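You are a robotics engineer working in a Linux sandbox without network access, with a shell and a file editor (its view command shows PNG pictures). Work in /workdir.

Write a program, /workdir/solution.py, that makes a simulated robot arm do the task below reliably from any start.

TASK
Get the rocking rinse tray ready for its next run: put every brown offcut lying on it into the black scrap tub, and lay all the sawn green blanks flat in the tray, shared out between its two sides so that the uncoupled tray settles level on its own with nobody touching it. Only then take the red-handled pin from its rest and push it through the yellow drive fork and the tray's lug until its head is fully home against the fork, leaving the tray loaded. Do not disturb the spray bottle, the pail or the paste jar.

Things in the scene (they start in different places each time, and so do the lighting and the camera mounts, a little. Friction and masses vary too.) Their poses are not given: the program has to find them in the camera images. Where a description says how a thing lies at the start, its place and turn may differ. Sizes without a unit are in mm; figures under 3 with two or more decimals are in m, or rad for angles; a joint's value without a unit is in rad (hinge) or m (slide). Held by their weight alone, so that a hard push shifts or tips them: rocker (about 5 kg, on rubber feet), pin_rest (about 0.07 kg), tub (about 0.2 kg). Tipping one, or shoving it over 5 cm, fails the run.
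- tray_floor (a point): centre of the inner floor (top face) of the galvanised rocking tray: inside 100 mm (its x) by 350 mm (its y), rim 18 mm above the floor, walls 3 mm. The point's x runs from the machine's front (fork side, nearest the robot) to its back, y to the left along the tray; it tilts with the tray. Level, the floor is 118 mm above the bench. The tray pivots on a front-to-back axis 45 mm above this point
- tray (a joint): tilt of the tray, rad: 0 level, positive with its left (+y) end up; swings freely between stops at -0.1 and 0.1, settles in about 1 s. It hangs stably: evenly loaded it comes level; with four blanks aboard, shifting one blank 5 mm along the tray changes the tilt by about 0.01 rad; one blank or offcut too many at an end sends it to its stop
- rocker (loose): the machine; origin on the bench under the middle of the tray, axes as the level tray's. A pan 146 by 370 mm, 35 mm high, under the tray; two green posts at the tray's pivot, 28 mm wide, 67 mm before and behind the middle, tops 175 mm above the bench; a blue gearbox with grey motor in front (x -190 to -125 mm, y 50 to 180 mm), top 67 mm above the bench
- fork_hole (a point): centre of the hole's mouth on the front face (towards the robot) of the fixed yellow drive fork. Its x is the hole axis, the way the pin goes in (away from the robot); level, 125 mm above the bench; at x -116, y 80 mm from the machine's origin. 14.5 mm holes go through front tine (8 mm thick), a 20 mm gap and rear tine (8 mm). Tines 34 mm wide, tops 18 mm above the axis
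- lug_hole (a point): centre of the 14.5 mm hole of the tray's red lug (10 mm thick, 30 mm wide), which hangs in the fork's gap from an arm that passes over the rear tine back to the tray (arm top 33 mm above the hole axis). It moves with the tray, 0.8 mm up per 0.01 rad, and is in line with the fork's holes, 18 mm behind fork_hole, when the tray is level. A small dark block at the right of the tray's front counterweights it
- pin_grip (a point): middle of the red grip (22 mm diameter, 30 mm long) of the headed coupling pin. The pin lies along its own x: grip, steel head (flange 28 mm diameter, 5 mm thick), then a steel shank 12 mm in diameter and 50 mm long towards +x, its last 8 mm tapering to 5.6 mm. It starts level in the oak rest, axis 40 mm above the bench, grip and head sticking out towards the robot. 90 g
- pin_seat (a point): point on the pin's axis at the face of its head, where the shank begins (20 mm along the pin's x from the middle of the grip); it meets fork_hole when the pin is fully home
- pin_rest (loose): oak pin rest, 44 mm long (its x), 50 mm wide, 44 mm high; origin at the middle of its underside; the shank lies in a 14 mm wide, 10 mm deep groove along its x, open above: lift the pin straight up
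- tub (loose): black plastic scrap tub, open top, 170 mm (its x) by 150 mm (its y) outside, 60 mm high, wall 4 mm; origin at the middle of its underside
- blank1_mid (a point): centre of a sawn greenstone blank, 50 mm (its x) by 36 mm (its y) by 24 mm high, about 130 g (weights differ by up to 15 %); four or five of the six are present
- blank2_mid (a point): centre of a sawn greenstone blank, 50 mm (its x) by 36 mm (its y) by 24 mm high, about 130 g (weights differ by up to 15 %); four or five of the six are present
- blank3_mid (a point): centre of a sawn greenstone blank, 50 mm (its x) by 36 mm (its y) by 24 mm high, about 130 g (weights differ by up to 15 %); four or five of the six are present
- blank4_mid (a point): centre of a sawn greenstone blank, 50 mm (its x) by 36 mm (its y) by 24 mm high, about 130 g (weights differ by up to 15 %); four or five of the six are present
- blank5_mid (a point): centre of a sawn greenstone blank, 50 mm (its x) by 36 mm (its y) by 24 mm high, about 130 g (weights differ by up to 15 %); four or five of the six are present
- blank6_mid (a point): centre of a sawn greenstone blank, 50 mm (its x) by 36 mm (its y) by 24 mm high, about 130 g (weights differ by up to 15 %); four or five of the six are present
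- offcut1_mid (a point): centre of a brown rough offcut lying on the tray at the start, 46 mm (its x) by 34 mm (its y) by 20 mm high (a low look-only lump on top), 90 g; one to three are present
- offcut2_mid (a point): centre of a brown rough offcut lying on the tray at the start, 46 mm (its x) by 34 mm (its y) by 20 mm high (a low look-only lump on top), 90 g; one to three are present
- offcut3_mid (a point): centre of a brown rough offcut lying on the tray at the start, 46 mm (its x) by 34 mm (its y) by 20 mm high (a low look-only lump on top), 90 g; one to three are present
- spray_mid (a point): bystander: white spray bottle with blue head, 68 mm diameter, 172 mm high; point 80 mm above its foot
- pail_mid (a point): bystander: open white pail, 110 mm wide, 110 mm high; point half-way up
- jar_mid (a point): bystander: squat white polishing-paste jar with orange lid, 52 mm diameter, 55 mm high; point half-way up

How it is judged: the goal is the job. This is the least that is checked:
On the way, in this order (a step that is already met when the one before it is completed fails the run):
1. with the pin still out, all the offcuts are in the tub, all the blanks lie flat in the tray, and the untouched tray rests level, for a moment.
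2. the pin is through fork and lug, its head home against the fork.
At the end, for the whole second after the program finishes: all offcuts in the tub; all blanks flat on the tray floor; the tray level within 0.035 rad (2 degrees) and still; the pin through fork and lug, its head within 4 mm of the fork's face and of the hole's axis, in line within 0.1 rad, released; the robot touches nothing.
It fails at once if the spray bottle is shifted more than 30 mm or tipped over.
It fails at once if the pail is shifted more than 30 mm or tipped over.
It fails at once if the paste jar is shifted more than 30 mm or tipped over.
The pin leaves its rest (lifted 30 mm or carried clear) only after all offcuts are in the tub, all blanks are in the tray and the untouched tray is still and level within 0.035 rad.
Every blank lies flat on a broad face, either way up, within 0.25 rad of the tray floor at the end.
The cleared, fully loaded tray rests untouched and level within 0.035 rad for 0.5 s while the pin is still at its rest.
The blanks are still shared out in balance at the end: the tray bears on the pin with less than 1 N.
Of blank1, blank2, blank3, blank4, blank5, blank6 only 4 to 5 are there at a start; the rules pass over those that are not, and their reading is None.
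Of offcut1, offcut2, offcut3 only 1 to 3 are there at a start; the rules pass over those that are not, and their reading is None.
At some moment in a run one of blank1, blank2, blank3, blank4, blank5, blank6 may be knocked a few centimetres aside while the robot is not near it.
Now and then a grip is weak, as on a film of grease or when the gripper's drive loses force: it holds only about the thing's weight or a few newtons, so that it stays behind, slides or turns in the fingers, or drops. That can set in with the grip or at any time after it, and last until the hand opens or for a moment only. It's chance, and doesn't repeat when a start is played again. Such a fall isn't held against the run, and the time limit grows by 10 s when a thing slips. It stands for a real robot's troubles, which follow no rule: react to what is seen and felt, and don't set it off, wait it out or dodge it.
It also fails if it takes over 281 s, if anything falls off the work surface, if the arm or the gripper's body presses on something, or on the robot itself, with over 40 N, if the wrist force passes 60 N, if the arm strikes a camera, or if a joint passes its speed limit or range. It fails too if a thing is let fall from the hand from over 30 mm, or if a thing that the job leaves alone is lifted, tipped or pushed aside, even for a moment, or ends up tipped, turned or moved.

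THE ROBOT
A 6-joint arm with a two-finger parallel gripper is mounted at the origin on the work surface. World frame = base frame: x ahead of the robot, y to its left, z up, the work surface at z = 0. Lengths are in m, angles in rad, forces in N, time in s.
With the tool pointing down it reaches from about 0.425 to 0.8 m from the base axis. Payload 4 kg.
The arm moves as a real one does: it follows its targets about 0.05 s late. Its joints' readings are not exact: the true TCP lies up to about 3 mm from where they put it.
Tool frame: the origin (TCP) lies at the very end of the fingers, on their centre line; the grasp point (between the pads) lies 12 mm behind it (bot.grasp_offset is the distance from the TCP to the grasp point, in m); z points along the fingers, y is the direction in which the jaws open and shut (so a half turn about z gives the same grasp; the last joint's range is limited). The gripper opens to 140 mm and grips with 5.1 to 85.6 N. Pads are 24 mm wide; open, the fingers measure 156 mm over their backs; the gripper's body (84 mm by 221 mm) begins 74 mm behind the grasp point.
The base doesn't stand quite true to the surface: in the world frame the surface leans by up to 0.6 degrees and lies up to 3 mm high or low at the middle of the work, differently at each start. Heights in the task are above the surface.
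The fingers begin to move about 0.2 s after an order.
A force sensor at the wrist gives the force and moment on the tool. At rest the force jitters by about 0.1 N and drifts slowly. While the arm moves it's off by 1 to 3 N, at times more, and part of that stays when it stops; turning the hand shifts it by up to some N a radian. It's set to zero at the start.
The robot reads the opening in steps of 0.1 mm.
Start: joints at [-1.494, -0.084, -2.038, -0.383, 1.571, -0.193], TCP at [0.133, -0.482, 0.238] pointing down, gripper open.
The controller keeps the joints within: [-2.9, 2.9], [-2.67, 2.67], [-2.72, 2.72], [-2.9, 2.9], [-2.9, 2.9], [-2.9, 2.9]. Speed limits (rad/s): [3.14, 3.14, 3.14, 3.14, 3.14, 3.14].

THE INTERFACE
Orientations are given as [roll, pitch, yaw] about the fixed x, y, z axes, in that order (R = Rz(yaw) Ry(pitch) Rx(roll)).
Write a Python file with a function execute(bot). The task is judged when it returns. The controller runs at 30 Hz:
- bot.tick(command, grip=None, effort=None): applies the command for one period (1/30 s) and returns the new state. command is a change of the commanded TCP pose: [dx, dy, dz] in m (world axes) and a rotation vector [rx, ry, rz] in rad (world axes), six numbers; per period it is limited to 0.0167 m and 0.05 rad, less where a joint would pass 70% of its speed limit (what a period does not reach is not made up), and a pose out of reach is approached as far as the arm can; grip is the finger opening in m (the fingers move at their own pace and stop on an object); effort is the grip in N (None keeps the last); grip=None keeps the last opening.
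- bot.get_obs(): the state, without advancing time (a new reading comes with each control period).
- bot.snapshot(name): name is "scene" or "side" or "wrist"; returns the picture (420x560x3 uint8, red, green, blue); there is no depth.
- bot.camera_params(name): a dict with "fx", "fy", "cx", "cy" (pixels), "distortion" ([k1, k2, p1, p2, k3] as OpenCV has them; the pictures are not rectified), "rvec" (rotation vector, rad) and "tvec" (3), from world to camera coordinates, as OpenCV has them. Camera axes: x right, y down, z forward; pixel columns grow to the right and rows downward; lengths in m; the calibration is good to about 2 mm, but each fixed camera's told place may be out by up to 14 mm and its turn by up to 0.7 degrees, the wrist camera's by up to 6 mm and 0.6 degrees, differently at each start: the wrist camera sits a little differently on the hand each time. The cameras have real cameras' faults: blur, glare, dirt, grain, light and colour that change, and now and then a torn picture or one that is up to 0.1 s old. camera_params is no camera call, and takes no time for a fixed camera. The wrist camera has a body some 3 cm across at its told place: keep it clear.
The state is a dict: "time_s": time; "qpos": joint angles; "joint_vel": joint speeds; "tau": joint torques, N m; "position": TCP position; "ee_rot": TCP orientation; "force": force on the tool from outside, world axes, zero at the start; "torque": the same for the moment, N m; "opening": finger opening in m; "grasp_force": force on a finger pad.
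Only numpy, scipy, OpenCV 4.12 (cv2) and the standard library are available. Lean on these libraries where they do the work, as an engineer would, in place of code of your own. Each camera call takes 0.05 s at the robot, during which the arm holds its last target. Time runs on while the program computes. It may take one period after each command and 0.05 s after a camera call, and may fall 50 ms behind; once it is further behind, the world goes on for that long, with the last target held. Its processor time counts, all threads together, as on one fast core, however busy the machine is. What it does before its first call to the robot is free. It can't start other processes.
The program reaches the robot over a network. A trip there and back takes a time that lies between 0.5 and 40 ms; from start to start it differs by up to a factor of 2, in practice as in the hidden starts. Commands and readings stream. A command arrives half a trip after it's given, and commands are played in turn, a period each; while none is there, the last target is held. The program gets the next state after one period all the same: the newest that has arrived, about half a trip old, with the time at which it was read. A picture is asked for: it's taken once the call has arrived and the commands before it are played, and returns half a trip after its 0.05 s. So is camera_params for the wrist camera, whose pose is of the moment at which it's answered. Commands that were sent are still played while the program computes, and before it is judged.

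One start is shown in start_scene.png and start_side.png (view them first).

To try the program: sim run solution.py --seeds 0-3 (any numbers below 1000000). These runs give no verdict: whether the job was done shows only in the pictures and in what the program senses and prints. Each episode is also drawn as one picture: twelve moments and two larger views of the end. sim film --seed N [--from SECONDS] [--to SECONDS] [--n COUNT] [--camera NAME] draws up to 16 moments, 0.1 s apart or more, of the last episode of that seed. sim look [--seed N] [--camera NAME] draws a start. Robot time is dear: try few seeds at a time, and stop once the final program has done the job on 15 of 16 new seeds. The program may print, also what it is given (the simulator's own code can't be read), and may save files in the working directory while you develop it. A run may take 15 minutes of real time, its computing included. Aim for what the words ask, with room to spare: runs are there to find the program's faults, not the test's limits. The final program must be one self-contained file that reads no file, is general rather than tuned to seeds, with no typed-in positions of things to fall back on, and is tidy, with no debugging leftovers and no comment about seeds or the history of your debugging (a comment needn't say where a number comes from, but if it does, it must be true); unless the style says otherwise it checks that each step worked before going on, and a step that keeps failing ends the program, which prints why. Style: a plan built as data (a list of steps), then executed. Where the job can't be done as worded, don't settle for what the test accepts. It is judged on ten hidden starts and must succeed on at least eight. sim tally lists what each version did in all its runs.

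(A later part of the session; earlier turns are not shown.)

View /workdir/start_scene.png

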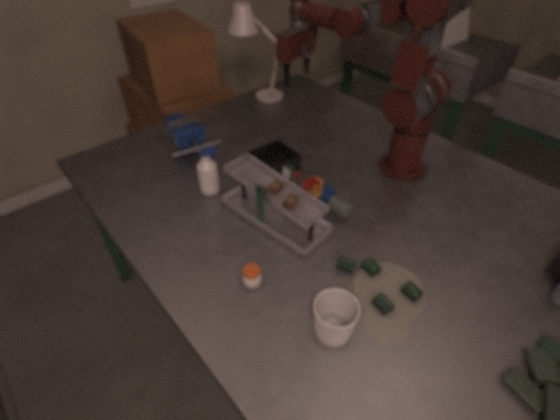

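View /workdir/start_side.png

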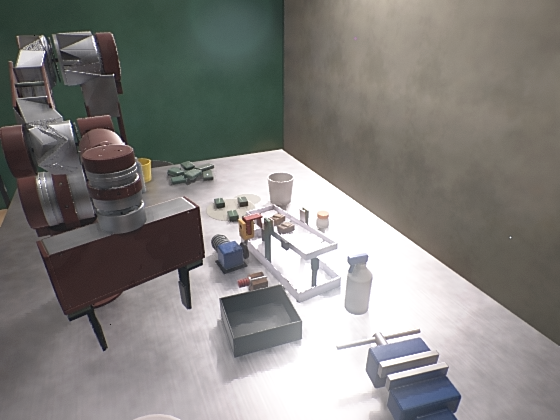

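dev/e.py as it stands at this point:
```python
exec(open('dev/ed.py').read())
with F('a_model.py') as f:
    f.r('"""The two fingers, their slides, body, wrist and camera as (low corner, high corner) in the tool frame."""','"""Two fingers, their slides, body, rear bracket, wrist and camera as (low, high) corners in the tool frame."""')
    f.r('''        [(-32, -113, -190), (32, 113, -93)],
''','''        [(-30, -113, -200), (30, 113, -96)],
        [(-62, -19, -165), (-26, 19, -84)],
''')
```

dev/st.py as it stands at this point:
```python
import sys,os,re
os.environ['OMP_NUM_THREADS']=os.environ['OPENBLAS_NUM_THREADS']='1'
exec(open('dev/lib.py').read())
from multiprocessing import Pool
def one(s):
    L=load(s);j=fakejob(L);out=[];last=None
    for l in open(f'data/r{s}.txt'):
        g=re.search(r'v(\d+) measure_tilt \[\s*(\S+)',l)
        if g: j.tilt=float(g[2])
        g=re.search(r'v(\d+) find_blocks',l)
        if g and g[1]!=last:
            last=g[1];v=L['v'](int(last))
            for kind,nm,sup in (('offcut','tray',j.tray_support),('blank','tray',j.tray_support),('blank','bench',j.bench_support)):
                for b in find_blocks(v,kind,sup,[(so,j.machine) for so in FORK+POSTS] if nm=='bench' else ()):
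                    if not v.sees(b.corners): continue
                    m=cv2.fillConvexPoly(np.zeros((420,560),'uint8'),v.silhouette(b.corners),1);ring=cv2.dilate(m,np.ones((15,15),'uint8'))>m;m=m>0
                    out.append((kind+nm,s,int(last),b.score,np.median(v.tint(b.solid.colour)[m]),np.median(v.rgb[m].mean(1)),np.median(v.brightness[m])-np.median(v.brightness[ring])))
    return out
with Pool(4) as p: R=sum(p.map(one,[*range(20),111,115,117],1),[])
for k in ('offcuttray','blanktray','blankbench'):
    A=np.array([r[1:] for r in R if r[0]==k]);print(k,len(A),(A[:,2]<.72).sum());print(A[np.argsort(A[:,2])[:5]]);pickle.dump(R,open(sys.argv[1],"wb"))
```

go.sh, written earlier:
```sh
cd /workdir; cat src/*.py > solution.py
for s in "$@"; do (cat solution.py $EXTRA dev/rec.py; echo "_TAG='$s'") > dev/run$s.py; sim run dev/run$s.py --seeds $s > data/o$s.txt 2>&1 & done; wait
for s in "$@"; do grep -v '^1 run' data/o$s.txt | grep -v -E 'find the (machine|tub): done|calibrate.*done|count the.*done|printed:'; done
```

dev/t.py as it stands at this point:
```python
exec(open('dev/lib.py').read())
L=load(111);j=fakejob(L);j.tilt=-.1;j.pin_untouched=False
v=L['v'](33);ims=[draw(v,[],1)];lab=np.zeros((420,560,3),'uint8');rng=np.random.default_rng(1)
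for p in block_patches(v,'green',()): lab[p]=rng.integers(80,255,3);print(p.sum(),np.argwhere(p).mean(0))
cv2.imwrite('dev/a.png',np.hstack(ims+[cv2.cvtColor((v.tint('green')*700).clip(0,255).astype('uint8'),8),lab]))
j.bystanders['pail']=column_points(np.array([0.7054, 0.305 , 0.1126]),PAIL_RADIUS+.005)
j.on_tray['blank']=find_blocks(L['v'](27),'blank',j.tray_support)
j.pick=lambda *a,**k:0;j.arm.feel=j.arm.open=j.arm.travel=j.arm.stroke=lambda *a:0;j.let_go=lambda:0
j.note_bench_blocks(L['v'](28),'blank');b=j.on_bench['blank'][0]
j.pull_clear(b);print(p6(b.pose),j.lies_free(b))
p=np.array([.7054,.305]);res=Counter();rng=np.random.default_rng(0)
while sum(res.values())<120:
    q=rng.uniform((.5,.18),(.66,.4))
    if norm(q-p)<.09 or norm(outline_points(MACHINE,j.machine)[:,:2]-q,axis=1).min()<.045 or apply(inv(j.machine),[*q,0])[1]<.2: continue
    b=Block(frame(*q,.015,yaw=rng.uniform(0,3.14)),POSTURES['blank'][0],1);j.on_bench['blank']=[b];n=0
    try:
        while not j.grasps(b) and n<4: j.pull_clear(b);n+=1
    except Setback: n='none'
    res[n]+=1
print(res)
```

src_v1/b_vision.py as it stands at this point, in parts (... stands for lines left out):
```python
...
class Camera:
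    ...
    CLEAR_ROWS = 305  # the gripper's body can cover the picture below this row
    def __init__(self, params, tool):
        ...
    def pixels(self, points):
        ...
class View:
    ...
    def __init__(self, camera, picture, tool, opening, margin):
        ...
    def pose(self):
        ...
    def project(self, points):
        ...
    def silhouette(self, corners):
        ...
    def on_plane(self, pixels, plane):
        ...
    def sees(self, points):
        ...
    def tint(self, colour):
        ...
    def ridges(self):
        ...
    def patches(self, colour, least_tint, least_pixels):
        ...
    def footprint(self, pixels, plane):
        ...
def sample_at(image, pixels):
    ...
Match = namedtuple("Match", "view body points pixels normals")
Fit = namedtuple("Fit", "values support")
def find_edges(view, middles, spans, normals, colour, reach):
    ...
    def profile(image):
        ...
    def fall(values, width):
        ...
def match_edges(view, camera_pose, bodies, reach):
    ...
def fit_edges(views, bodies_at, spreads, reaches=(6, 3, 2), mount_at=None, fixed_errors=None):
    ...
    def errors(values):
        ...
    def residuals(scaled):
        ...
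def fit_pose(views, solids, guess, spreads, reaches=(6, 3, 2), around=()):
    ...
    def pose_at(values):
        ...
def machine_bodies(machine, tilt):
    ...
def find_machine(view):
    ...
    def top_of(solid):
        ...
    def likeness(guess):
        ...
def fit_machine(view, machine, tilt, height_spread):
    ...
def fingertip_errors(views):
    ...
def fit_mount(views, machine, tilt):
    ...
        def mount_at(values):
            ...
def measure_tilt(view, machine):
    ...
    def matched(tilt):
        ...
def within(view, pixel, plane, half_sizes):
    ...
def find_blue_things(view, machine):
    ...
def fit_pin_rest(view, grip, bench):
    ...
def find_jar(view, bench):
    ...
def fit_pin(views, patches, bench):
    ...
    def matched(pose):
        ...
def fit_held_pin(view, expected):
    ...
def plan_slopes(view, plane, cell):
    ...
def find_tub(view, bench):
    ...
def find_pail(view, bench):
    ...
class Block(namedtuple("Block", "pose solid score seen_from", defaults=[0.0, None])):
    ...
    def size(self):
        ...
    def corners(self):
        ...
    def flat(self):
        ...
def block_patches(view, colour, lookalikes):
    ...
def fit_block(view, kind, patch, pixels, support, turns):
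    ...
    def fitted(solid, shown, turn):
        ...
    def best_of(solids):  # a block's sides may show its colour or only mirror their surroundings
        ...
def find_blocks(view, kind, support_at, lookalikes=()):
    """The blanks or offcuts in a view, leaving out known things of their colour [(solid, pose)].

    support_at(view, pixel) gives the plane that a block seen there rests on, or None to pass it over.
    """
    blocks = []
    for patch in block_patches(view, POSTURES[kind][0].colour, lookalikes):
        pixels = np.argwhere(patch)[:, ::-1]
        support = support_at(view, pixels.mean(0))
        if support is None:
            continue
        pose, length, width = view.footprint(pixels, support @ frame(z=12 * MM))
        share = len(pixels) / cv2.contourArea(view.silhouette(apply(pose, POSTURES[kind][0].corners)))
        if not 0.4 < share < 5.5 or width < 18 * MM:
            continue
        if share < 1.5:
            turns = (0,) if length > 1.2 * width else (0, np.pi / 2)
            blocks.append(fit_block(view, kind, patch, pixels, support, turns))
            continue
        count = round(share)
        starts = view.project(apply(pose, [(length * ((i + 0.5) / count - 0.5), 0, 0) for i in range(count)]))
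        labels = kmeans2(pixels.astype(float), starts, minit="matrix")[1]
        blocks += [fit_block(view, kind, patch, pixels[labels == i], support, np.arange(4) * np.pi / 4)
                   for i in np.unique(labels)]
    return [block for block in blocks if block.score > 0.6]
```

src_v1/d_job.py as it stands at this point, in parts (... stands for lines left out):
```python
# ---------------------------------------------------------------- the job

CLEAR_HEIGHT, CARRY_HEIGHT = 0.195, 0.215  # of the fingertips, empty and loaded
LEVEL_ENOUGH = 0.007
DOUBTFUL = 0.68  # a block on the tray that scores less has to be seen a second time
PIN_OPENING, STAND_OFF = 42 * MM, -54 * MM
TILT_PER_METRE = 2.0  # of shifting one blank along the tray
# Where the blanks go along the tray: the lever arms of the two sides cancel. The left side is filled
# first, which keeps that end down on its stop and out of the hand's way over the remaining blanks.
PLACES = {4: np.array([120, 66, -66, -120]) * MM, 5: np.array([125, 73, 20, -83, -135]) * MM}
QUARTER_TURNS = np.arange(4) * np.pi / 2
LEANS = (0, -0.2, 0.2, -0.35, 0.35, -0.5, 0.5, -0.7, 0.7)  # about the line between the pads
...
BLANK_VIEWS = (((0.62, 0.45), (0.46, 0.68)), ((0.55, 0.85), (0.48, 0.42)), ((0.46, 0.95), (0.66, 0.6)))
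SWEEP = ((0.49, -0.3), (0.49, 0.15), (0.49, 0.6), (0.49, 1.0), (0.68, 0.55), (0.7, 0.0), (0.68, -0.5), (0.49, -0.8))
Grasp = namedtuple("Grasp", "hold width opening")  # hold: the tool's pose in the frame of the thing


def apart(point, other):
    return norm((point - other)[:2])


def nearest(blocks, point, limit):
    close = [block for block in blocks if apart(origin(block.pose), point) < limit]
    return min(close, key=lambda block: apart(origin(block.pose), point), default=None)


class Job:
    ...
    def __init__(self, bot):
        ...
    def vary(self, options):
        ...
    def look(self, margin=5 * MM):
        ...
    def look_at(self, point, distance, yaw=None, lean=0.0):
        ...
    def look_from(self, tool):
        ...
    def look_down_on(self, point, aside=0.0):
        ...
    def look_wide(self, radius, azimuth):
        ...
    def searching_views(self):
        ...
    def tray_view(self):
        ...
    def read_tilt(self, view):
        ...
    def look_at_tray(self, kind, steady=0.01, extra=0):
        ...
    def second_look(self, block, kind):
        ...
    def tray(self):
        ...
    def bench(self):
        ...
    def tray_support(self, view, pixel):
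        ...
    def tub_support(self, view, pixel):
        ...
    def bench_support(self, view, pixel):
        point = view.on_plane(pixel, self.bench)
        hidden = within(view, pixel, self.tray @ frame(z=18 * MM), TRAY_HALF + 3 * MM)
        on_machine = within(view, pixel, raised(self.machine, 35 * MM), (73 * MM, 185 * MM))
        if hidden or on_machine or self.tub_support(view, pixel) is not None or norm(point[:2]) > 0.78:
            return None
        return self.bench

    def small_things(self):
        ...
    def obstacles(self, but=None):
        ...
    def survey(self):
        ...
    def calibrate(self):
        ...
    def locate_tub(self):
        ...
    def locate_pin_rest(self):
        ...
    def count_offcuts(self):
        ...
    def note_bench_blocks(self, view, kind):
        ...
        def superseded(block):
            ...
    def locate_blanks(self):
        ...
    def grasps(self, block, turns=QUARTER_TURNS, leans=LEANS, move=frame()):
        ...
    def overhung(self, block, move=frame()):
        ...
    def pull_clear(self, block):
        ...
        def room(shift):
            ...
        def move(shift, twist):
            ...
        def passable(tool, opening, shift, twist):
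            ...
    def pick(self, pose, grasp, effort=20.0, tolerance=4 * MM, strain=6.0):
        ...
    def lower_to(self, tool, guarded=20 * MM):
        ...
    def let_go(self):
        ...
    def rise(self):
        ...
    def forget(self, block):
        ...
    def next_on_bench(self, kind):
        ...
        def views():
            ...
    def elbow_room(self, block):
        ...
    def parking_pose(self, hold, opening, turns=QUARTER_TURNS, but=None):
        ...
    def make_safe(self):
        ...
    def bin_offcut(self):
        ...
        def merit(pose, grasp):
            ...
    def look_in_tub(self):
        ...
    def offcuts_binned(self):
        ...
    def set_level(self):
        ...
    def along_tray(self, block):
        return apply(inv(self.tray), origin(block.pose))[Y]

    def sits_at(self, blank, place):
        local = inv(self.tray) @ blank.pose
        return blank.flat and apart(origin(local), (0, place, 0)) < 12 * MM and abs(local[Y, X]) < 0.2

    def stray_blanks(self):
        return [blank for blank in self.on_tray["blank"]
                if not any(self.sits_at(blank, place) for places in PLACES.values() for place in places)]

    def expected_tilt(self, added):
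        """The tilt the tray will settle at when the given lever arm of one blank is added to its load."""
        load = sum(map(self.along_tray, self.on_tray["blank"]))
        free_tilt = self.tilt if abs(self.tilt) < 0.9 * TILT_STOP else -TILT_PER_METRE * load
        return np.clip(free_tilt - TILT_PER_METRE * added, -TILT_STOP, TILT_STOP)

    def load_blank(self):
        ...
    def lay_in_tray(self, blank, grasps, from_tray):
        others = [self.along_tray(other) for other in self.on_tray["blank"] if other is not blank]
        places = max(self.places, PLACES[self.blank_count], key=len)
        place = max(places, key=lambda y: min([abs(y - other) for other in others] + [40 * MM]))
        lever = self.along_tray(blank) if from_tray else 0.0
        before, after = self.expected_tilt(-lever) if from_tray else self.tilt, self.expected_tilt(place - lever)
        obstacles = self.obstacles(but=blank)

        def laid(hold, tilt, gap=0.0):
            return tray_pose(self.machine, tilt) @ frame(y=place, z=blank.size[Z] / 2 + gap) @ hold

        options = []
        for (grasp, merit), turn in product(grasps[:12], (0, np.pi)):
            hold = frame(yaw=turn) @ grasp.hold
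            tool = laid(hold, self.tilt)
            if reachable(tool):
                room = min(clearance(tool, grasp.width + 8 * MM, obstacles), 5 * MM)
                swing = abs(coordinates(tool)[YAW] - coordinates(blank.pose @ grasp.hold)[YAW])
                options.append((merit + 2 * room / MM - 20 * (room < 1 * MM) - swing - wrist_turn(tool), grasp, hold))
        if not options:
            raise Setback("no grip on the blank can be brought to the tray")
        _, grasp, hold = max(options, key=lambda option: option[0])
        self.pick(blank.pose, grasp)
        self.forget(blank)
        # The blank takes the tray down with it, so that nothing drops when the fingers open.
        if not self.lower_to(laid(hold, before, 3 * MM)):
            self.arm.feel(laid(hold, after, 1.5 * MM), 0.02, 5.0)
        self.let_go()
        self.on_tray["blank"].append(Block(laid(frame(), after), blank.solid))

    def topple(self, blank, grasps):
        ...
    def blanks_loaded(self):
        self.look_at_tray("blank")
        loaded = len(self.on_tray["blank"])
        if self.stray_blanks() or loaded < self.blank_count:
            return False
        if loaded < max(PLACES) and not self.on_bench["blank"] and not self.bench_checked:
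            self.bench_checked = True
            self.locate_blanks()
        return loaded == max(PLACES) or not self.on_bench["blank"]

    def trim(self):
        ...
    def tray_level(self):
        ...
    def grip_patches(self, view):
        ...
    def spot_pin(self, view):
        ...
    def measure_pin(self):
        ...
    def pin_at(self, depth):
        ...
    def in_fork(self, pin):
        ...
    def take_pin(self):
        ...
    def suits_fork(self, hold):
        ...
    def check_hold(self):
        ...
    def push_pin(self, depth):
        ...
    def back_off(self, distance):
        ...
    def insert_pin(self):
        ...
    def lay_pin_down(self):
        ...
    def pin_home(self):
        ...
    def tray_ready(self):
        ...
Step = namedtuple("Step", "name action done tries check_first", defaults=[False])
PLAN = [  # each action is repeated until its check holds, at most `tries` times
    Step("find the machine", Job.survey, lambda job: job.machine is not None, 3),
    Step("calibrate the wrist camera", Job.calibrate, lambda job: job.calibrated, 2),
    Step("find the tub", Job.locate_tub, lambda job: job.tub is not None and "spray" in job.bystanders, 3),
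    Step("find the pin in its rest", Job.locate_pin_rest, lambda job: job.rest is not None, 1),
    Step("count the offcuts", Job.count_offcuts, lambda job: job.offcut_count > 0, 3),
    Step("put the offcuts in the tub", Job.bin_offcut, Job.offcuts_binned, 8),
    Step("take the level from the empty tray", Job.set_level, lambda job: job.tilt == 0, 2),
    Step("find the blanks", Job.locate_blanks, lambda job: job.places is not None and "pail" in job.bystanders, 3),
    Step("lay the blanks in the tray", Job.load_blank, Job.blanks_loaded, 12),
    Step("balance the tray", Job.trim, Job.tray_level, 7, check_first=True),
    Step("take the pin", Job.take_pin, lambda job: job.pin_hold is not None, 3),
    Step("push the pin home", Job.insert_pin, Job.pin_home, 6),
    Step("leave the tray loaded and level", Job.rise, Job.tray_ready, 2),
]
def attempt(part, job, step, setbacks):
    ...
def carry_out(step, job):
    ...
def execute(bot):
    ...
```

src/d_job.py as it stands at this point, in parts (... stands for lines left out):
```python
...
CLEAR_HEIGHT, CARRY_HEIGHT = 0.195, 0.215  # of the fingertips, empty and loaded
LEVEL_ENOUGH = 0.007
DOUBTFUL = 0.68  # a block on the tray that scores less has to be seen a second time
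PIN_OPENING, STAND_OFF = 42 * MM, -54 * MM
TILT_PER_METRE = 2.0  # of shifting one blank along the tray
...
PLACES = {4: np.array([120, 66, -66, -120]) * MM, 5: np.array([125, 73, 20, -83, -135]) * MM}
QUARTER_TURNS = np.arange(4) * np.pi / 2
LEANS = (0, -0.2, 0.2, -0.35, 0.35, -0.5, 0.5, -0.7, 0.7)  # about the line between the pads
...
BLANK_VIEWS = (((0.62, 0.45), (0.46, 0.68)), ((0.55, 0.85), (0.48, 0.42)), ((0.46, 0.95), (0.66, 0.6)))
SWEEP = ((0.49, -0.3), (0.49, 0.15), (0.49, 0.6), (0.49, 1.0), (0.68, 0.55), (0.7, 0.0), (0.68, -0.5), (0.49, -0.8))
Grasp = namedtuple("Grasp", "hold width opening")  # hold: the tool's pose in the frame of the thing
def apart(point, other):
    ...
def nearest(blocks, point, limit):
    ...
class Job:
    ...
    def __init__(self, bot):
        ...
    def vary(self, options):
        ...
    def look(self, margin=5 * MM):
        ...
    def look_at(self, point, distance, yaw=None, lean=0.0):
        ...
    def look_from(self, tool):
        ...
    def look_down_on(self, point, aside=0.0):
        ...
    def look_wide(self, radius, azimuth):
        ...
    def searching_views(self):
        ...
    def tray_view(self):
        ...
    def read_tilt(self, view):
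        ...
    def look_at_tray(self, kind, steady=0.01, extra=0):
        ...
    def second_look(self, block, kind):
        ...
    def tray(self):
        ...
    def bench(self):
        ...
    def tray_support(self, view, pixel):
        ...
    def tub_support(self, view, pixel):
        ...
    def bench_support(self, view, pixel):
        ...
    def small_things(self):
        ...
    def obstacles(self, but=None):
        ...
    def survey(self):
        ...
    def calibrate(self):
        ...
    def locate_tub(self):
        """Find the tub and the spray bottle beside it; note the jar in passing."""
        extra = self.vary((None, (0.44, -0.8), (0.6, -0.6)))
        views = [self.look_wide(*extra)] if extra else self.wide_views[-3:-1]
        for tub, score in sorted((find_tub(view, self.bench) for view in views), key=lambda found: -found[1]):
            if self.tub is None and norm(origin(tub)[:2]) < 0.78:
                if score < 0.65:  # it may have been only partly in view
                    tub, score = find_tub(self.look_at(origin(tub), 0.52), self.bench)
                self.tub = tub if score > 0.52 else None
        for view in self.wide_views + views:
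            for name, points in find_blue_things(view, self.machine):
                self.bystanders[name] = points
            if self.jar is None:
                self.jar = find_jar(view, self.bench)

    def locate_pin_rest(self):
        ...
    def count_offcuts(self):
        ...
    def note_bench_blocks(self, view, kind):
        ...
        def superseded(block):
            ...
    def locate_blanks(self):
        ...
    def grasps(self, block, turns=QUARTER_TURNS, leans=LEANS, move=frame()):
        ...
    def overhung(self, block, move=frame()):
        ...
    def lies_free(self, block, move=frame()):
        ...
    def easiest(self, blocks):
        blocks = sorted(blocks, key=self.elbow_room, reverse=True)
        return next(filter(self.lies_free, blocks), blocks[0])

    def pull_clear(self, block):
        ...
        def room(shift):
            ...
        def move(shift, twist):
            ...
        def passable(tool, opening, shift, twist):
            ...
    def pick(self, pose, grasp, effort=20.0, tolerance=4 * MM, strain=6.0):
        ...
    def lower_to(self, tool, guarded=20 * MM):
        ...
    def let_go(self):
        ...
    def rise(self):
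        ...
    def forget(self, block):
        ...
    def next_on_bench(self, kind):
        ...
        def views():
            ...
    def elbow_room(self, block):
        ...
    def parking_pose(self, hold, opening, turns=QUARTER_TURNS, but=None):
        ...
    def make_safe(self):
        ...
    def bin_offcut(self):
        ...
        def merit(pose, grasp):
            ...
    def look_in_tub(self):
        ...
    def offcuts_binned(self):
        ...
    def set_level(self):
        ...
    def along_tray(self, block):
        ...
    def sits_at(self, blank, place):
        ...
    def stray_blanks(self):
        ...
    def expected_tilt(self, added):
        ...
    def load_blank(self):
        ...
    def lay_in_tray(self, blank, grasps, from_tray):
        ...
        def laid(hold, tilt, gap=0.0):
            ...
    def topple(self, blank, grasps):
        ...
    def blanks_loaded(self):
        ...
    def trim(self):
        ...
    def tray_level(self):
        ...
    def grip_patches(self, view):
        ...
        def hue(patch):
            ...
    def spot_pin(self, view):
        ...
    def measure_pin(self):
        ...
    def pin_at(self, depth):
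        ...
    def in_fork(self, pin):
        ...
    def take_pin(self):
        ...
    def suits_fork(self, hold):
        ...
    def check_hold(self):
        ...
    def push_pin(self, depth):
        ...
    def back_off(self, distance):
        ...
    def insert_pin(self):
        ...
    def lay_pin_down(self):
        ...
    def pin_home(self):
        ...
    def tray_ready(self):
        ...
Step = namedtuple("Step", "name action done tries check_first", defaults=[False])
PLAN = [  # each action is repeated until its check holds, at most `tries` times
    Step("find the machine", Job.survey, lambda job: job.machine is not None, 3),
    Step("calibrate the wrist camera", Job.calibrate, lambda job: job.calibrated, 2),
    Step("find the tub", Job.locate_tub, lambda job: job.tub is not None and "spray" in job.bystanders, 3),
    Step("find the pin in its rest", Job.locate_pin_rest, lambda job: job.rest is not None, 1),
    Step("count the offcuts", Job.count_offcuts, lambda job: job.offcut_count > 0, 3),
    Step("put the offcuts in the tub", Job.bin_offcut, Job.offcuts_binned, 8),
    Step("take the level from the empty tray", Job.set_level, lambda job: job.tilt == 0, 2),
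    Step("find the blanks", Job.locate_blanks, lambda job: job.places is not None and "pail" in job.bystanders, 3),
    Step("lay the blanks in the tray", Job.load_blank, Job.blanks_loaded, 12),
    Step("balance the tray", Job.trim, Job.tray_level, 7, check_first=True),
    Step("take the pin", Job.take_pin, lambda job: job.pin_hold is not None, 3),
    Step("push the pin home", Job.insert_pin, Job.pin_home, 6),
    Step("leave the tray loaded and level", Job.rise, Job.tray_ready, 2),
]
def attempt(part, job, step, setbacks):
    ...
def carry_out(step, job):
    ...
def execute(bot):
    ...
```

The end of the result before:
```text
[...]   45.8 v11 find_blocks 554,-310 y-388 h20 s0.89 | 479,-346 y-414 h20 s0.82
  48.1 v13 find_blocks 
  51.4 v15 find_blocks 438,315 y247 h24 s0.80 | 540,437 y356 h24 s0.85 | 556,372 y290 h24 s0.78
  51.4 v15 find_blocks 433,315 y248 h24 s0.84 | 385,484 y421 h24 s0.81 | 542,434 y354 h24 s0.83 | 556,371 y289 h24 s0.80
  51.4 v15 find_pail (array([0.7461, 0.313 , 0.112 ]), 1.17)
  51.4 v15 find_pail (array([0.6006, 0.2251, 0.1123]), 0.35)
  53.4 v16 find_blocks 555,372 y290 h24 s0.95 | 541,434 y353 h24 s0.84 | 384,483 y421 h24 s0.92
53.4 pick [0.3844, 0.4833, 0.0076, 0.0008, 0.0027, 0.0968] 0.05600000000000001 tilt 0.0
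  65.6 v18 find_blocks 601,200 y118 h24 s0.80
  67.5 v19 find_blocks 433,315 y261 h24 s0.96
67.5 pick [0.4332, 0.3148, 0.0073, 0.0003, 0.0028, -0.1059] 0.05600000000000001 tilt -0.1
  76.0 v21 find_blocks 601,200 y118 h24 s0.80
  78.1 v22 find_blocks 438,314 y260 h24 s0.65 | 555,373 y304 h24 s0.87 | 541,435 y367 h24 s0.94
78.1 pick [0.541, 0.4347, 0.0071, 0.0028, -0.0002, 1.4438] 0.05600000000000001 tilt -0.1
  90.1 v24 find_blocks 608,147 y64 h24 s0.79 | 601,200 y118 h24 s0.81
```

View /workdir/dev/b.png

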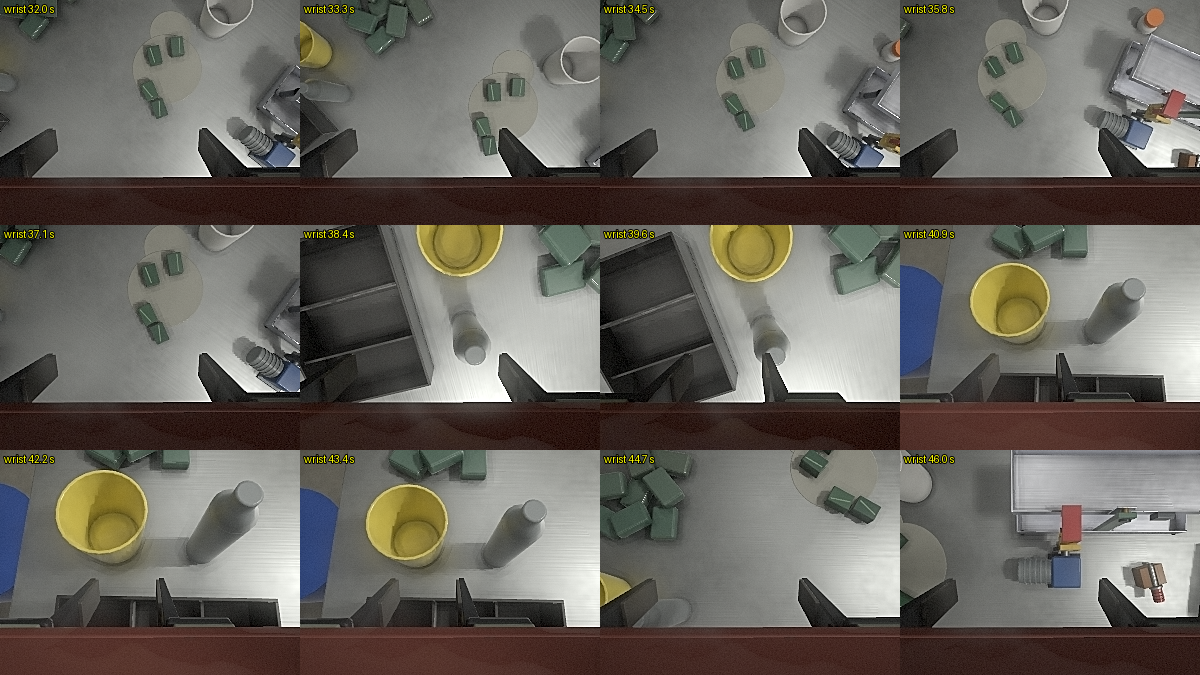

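```bash
cd /workdir && grep -h 'find_blocks' data/r*.txt | grep -oE '[0-9]+,[0-9]+ y[2-9][0-9][0-9] h24 s0.[89]' | awk -F'[, ]' '{printf "%.2f %.0f %s\n",atan2($2,$1),sqrt($1*$1+$2*$2),$2}' | sort -n | tail -3; cat > dev/t.py <<'E'
exec(open('dev/lib.py').read())
L=load(305);j=fakejob(L);ims=[]
f0=fit_block
def fit_block(view,kind,patch,pixels,support,turns):
    b=f0(view,kind,patch,pixels,support,turns);B.append(b);print('  ',p6(b.pose)[[0,1,5]],len(turns),len(pixels),round(b.score,2));return b
for i in (13,14,15,16,18,22):
    v=L['v'](i);B=[];print(i);find_blocks(v,'blank',j.bench_support)
    im=draw(v,[([b.solid],b.pose) for b in B],3,False);c=(v.project(np.array([.43,.3,.02]))*3).astype(int).clip(200,1000)
    t=cv2.cvtColor(cv2.resize((v.tint('green')*900).clip(0,255).astype('uint8'),None,fx=3,fy=3),8)
    ims.append(np.vstack([x[c[1]-150:c[1]+150,c[0]-150:c[0]+150] for x in (im,t)]))
    for p in block_patches(v,'green',()):
        w=v.on_plane(np.argwhere(p)[:,::-1],j.bench)
        if w[:,1].mean()>.6: print('  heap',norm(w[:,:2],axis=1).min(),np.arctan2(w[:,1],w[:,0]).min(),w[:,1].min())
cv2.imwrite('dev/a.png',np.hstack(ims))
E
python3 dev/t.py
```

View /workdir/dev/a.png

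```text
0.90 617 483
0.90 618 484
0.91 533 419
13
   [0.4316 0.3168 1.1258] 1 1072 0.54
   [0.5249 0.3817 0.8811] 1 771 0.71
   [0.5844 0.3464 0.8041] 1 801 0.85
  heap 0.8295447144045466 0.889264210946898 0.6601208183307071
14
   [0.5259 0.3811 0.8829] 1 814 0.81
   [0.4394 0.3289 1.0796] 1 785 0.8
   [0.5852 0.3474 0.8035] 1 831 0.77
   [0.418  0.2748 1.0899] 1 547 0.58
  heap 0.7697140351843209 1.0026821202530747 0.6842037053890109
15
   [0.4227 0.3075 1.1599] 1 1244 0.39
   [0.5252 0.3804 0.8985] 1 820 0.81
   [0.1917 0.7058 2.8814] 4 960 0.63
   [0.169  0.7497 0.7518] 4 1153 0.6
   [0.5832 0.3455 0.8024] 1 881 0.78
  heap 0.767508395550711 0.954051858560084 0.6764120024829172
  heap 0.7207325425204716 1.278425300793883 0.6976126545497202
16
   [0.4178 0.275  0.9845] 4 729 0.78
   [0.441  0.3289 1.0207] 4 805 0.71
   [0.5228 0.3759 0.8969] 1 846 0.78
   [0.5809 0.3426 0.8036] 1 852 0.81
   [0.3944 0.5764 0.4197] 4 1099 0.0
   [0.4382 0.5738 1.4016] 4 1012 0.0
   [0.4534 0.6044 0.4197] 4 1101 0.0
18
   [0.4283 0.3032 1.1515] 1 1235 0.38
   [0.5251 0.3806 0.8877] 1 814 0.83
   [0.1749 0.7154 0.1151] 4 993 0.0
   [0.1647 0.7563 0.7916] 4 1177 0.61
   [0.5833 0.3458 0.8107] 1 876 0.82
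  heap 0.770420279562376 0.9740562868336479 0.6833219960962804
  heap 0.7203148796875631 1.2796414429429819 0.6970524831356749
22
   [0.433  0.3224 1.0645] 1 1975 0.67
   [0.524  0.3808 0.8916] 1 1797 0.9
   [0.5834 0.347  0.8042] 1 2048 0.89
```

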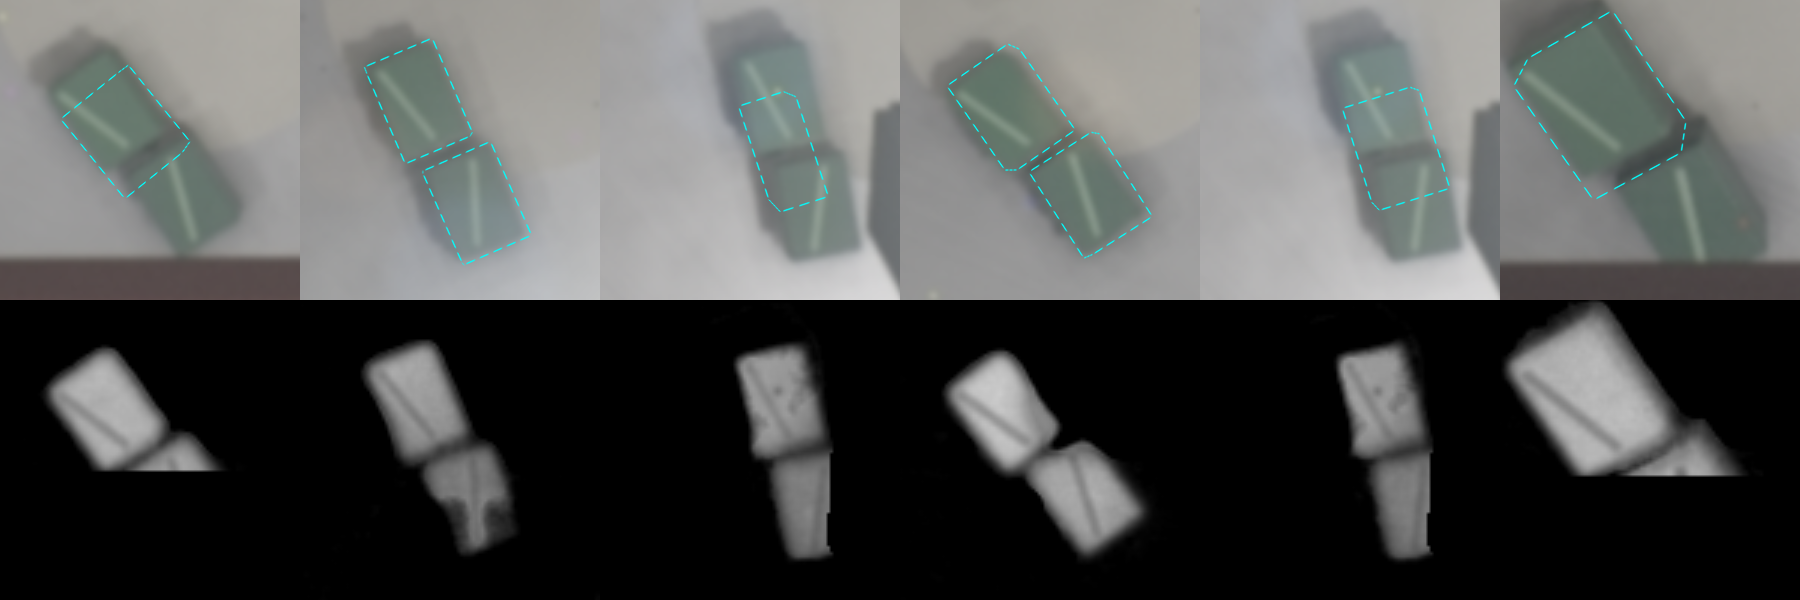

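```bash
cd /workdir && cat > dev/e.py <<'E'
exec(open('dev/ed.py').read())
with F('b_vision.py') as f:
    f.r("        if share < 1.5:","        if share < 1.5 and length < 85 * MM:")
    f.r("count = round(share)","count = max(2, round(share))")
with F('d_job.py') as f:
    f.r('''LEVEL_ENOUGH = 0.007
''','''WORK_RADIUS, WORK_HALF_WIDTH = 0.78, 0.6  # the bench beyond holds stores that are no part of the job
LEVEL_ENOUGH = 0.007
''')
    f.r('''        if hidden or on_machine or self.tub_support(view, pixel) is not None or norm(point[:2]) > 0.78:''',
        '''        if hidden or on_machine or self.tub_support(view, pixel) is not None or not in_work_area(point):''')
    f.r("norm(origin(tub)[:2]) < 0.78","in_work_area(origin(tub))")
    f.r('''def nearest(''','''def in_work_area(point):
    return norm(point[:2]) < WORK_RADIUS and abs(point[Y]) < WORK_HALF_WIDTH


def nearest(''')
    f.r("blocks = sorted(blocks, key=self.elbow_room, reverse=True)","blocks = sorted(blocks, key=lambda block: (block.score > DOUBTFUL, self.elbow_room(block)), reverse=True)")
    f.r("DOUBTFUL = 0.68  # a block on the tray that scores less has to be seen a second time","DOUBTFUL = 0.68  # a block that scores less may not be one")
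    f.between("    def stray_blanks","    def expected_tilt",'''    def stray_blanks(self):
        """The blanks on the tray that are out of place. The places for four also do for five, after trimming."""
        return [blank for blank in self.on_tray["blank"]
                if not any(self.sits_at(blank, place) for place in (*self.places, *PLACES[min(PLACES)]))]

''')
    f.r('''        places = max(self.places, PLACES[self.blank_count], key=len)
        place = max(places, key''','''        self.places = max(self.places, PLACES[self.blank_count], key=len)
        place = max(self.places, key''')
    f.r('''        return loaded == max(PLACES) or not self.on_bench["blank"]
''','''        if loaded < max(PLACES) and self.on_bench["blank"]:
            return False
        self.places = PLACES[min(loaded, max(PLACES))]
        return not self.stray_blanks()
''')
E
python3 dev/e.py;  python3 dev/st.py data/s0.pkl | grep -v '\['; cp dev/short.py dev/s2.py; cat >> dev/s2.py <<'E'
def _five(j): j.places=PLACES[5]
PLAN.insert(8,Step('wrong count',_five,lambda j:True,1))
E
(EXTRA=dev/s2.py bash dev/go.sh 305 & sleep 3; EXTRA=dev/short.py bash dev/go.sh 307; wait); grep -v measure_tilt data/r305.txt | tail -22;  grep -v measure_tilt data/r307.txt | tail -24
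```

```text
offcuttray 77 0
blanktray 342 3
blankbench 221 10
seed 307: ran (154.63 s, 7.55 s of it while the program computed)
  peaks (forces smoothed over 0.04 s; joint_speed as a share of its limit): {'wrist_N': 12.9, 'joint_speed': 0.59}
     13.3 s  find the pin in its rest: done
     36.7 s  put the offcuts in the tub: it slipped out of the fingers
     56.8 s  put the offcuts in the tub: done
     56.8 s  take the level from the empty tray: done
     60.3 s  find the blanks: done
    122.6 s  lay the blanks in the tray: done
    127.6 s  balance the tray: done
    135.8 s  take the pin: done
    148.2 s  push the pin home: done
    153.1 s  leave the tray loaded and level: done
    Ready: 2 offcut(s) in the tub, 4 blanks in the tray, tilt -0.005 rad, pin 0.7 mm from home.
seed 307 drawn, picture: /workdir/pics/film_84_307.png
seed 305: ran (167.1 s, 7.33 s of it while the program computed)
  peaks (forces smoothed over 0.04 s; joint_speed as a share of its limit): {'wrist_N': 12.41, 'joint_speed': 0.55}
     13.1 s  find the pin in its rest: done
     28.8 s  put the offcuts in the tub: done
     28.8 s  take the level from the empty tray: done
     35.8 s  find the blanks: done
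     35.8 s  wrong count: done
     44.0 s  lay the blanks in the tray: it slipped out of the fingers
    132.6 s  lay the blanks in the tray: done
    142.5 s  balance the tray: done
    152.1 s  take the pin: done
    163.8 s  push the pin home: done
    165.4 s  leave the tray loaded and level: done
    Ready: 1 offcut(s) in the tub, 4 blanks in the tray, tilt -0.003 rad, pin 1.0 mm from home.
seed 305 drawn, picture: /workdir/pics/film_83_305.png
  78.2 v23 find_blocks 670,-4 y124 h24 s0.83 | 671,-54 y73 h24 s0.92
  80.5 v24 find_blocks 439,329 y468 h24 s0.87 | 417,276 y415 h24 s0.69
80.5 pick [0.4386, 0.3287, 0.0046, 0.0007, -0.0034, 1.054] 0.05600000000000001 tilt -0.1
  91.4 v26 find_blocks 670,-4 y124 h24 s0.85 | 671,-107 y20 h24 s0.90 | 671,-55 y73 h24 s0.87
  93.6 v27 find_blocks 417,276 y416 h24 s0.88
93.6 pick [0.4173, 0.276, 0.0044, 0.0008, -0.0033, 1.0286] 0.05600000000000001 tilt -0.1
 104.8 v29 find_blocks 670,-4 y124 h24 s0.86 | 671,-107 y20 h24 s0.89 | 671,-54 y73 h24 s0.92 | 672,-210 y-83 h24 s0.75
 109.1 v31 find_blocks 
 109.1 v31 find_blocks 
 109.1 v31 find_pail (array([0.7121, 0.3041, 0.1103]), 0.34)
 109.1 v31 find_pail (array([0.7104, 0.3045, 0.1103]), 1.21)
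109.1 pick [0.6724, -0.2103, 0.1296, -0.0967, -0.0003, 0.0197] 0.05600000000000001 tilt -0.1
 120.2 v33 find_blocks 670,-4 y124 h24 s0.83 | 671,-107 y20 h24 s0.91 | 671,-55 y73 h24 s0.90 | 673,-193 y-66 h24 s0.80
120.2 pick [0.6706, -0.1081, 0.1196, 0.002, -0.0967, -1.5684] 0.07 tilt -0.1
 132.6 v35 find_blocks 670,-2 y124 h24 s0.90 | 671,-52 y73 h24 s0.89 | 672,-192 y-66 h24 s0.78 | 672,-244 y-119 h24 s0.75
 133.4 v37 find_blocks 670,-2 y124 h24 s0.89 | 671,-52 y73 h24 s0.92 | 672,-192 y-67 h24 s0.79 | 672,-244 y-119 h24 s0.75
133.4 pick [0.6707, -0.0522, 0.1187, 0.0004, -0.0374, -1.5397] 0.07 tilt -0.04062730945034056
 142.5 v39 find_blocks 670,-0 y124 h24 s0.90 | 671,-72 y52 h24 s0.88 | 673,-191 y-66 h24 s0.80 | 672,-243 y-119 h24 s0.69
 146.8 v42 fit_pin (array([ 0.4651, -0.2458,  0.0383,  0.0029, -0.0019,  0.2775]), np.float64(0.04000648000348452), np.float64(0.6666666666666666))
146.8 pick [0.4665, -0.2453, 0.0268, 0.0029, -0.0019, 0.2775] 0.042 tilt -0.004385839624552877
 154.6 v43 fit_held_pin (array([-0.0002, -0.0002,  0.0004, -0.    ,  0.1837,  0.0029]), np.float64(0.5576923076923077))
 165.4 v46 find_blocks 670,-0 y124 h24 s0.89 | 671,-72 y53 h24 s0.88 | 673,-190 y-66 h24 s0.78 | 672,-243 y-119 h24 s0.71
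  75.9 v21 find_blocks 433,315 y261 h24 s0.93
75.9 pick [0.4332, 0.3148, 0.0072, -0.0001, 0.0027, -0.1046] 0.05600000000000001 tilt -0.1
  86.8 v23 find_blocks 607,149 y66 h24 s0.78 | 602,200 y118 h24 s0.79
  89.0 v24 find_blocks 555,373 y304 h24 s0.86 | 541,435 y367 h24 s0.95
89.0 pick [0.5408, 0.4347, 0.007, 0.0027, 0.0002, 1.4355] 0.05600000000000001 tilt -0.1
 100.5 v26 find_blocks 607,147 y64 h24 s0.81 | 622,19 y-65 h24 s0.86 | 602,200 y118 h24 s0.79
 102.7 v27 find_blocks 555,372 y304 h24 s0.89
102.7 pick [0.5552, 0.3724, 0.0069, 0.0026, -0.0008, 1.7779] 0.05600000000000001 tilt -0.1
 115.4 v29 find_blocks 607,150 y64 h24 s0.81 | 622,21 y-66 h24 s0.89 | 601,204 y118 h24 s0.77
 117.0 v30 find_blocks 607,152 y66 h24 s0.92 | 601,204 y119 h24 s0.95
 118.5 v31 find_blocks 608,154 y67 h24 s0.73 | 629,-32 y-119 h24 s0.90 | 623,21 y-66 h24 s0.91
 122.6 v33 find_blocks 
 122.6 v33 find_blocks 
 122.6 v33 find_pail (array([0.7464, 0.3122, 0.1119]), 0.7)
 122.6 v33 find_pail (array([ 0.6342, -0.0376,  0.1121]), 0.43)
 124.5 v35 find_blocks 607,152 y66 h24 s0.87 | 622,21 y-66 h24 s0.90 | 601,204 y118 h24 s0.77
 126.1 v36 find_blocks 607,152 y66 h24 s0.92 | 601,204 y119 h24 s0.95
 127.6 v37 find_blocks 608,154 y67 h24 s0.74 | 629,-32 y-119 h24 s0.91 | 623,21 y-66 h24 s0.92
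 130.6 v39 fit_pin (array([ 0.463 , -0.155 ,  0.0426,  0.0005,  0.0027,  0.1226]), np.float64(0.039994186215491216), np.float64(0.6923076923076923))
130.6 pick [0.4645, -0.1548, 0.0311, 0.0005, 0.0027, 0.1226] 0.042 tilt -0.005415071805750887
 138.6 v40 fit_held_pin (array([ 0.0013, -0.0007,  0.0005,  0.0001, -0.0012, -0.0121]), np.float64(0.4))
 149.8 v43 find_blocks 607,151 y65 h24 s0.82 | 622,21 y-66 h24 s0.88 | 601,204 y118 h24 s0.74
 151.5 v44 find_blocks 607,152 y66 h24 s0.93 | 601,204 y118 h24 s0.95
 153.1 v45 find_blocks 608,154 y67 h24 s0.74 | 629,-32 y-119 h24 s0.91 | 623,21 y-66 h24 s0.92
```

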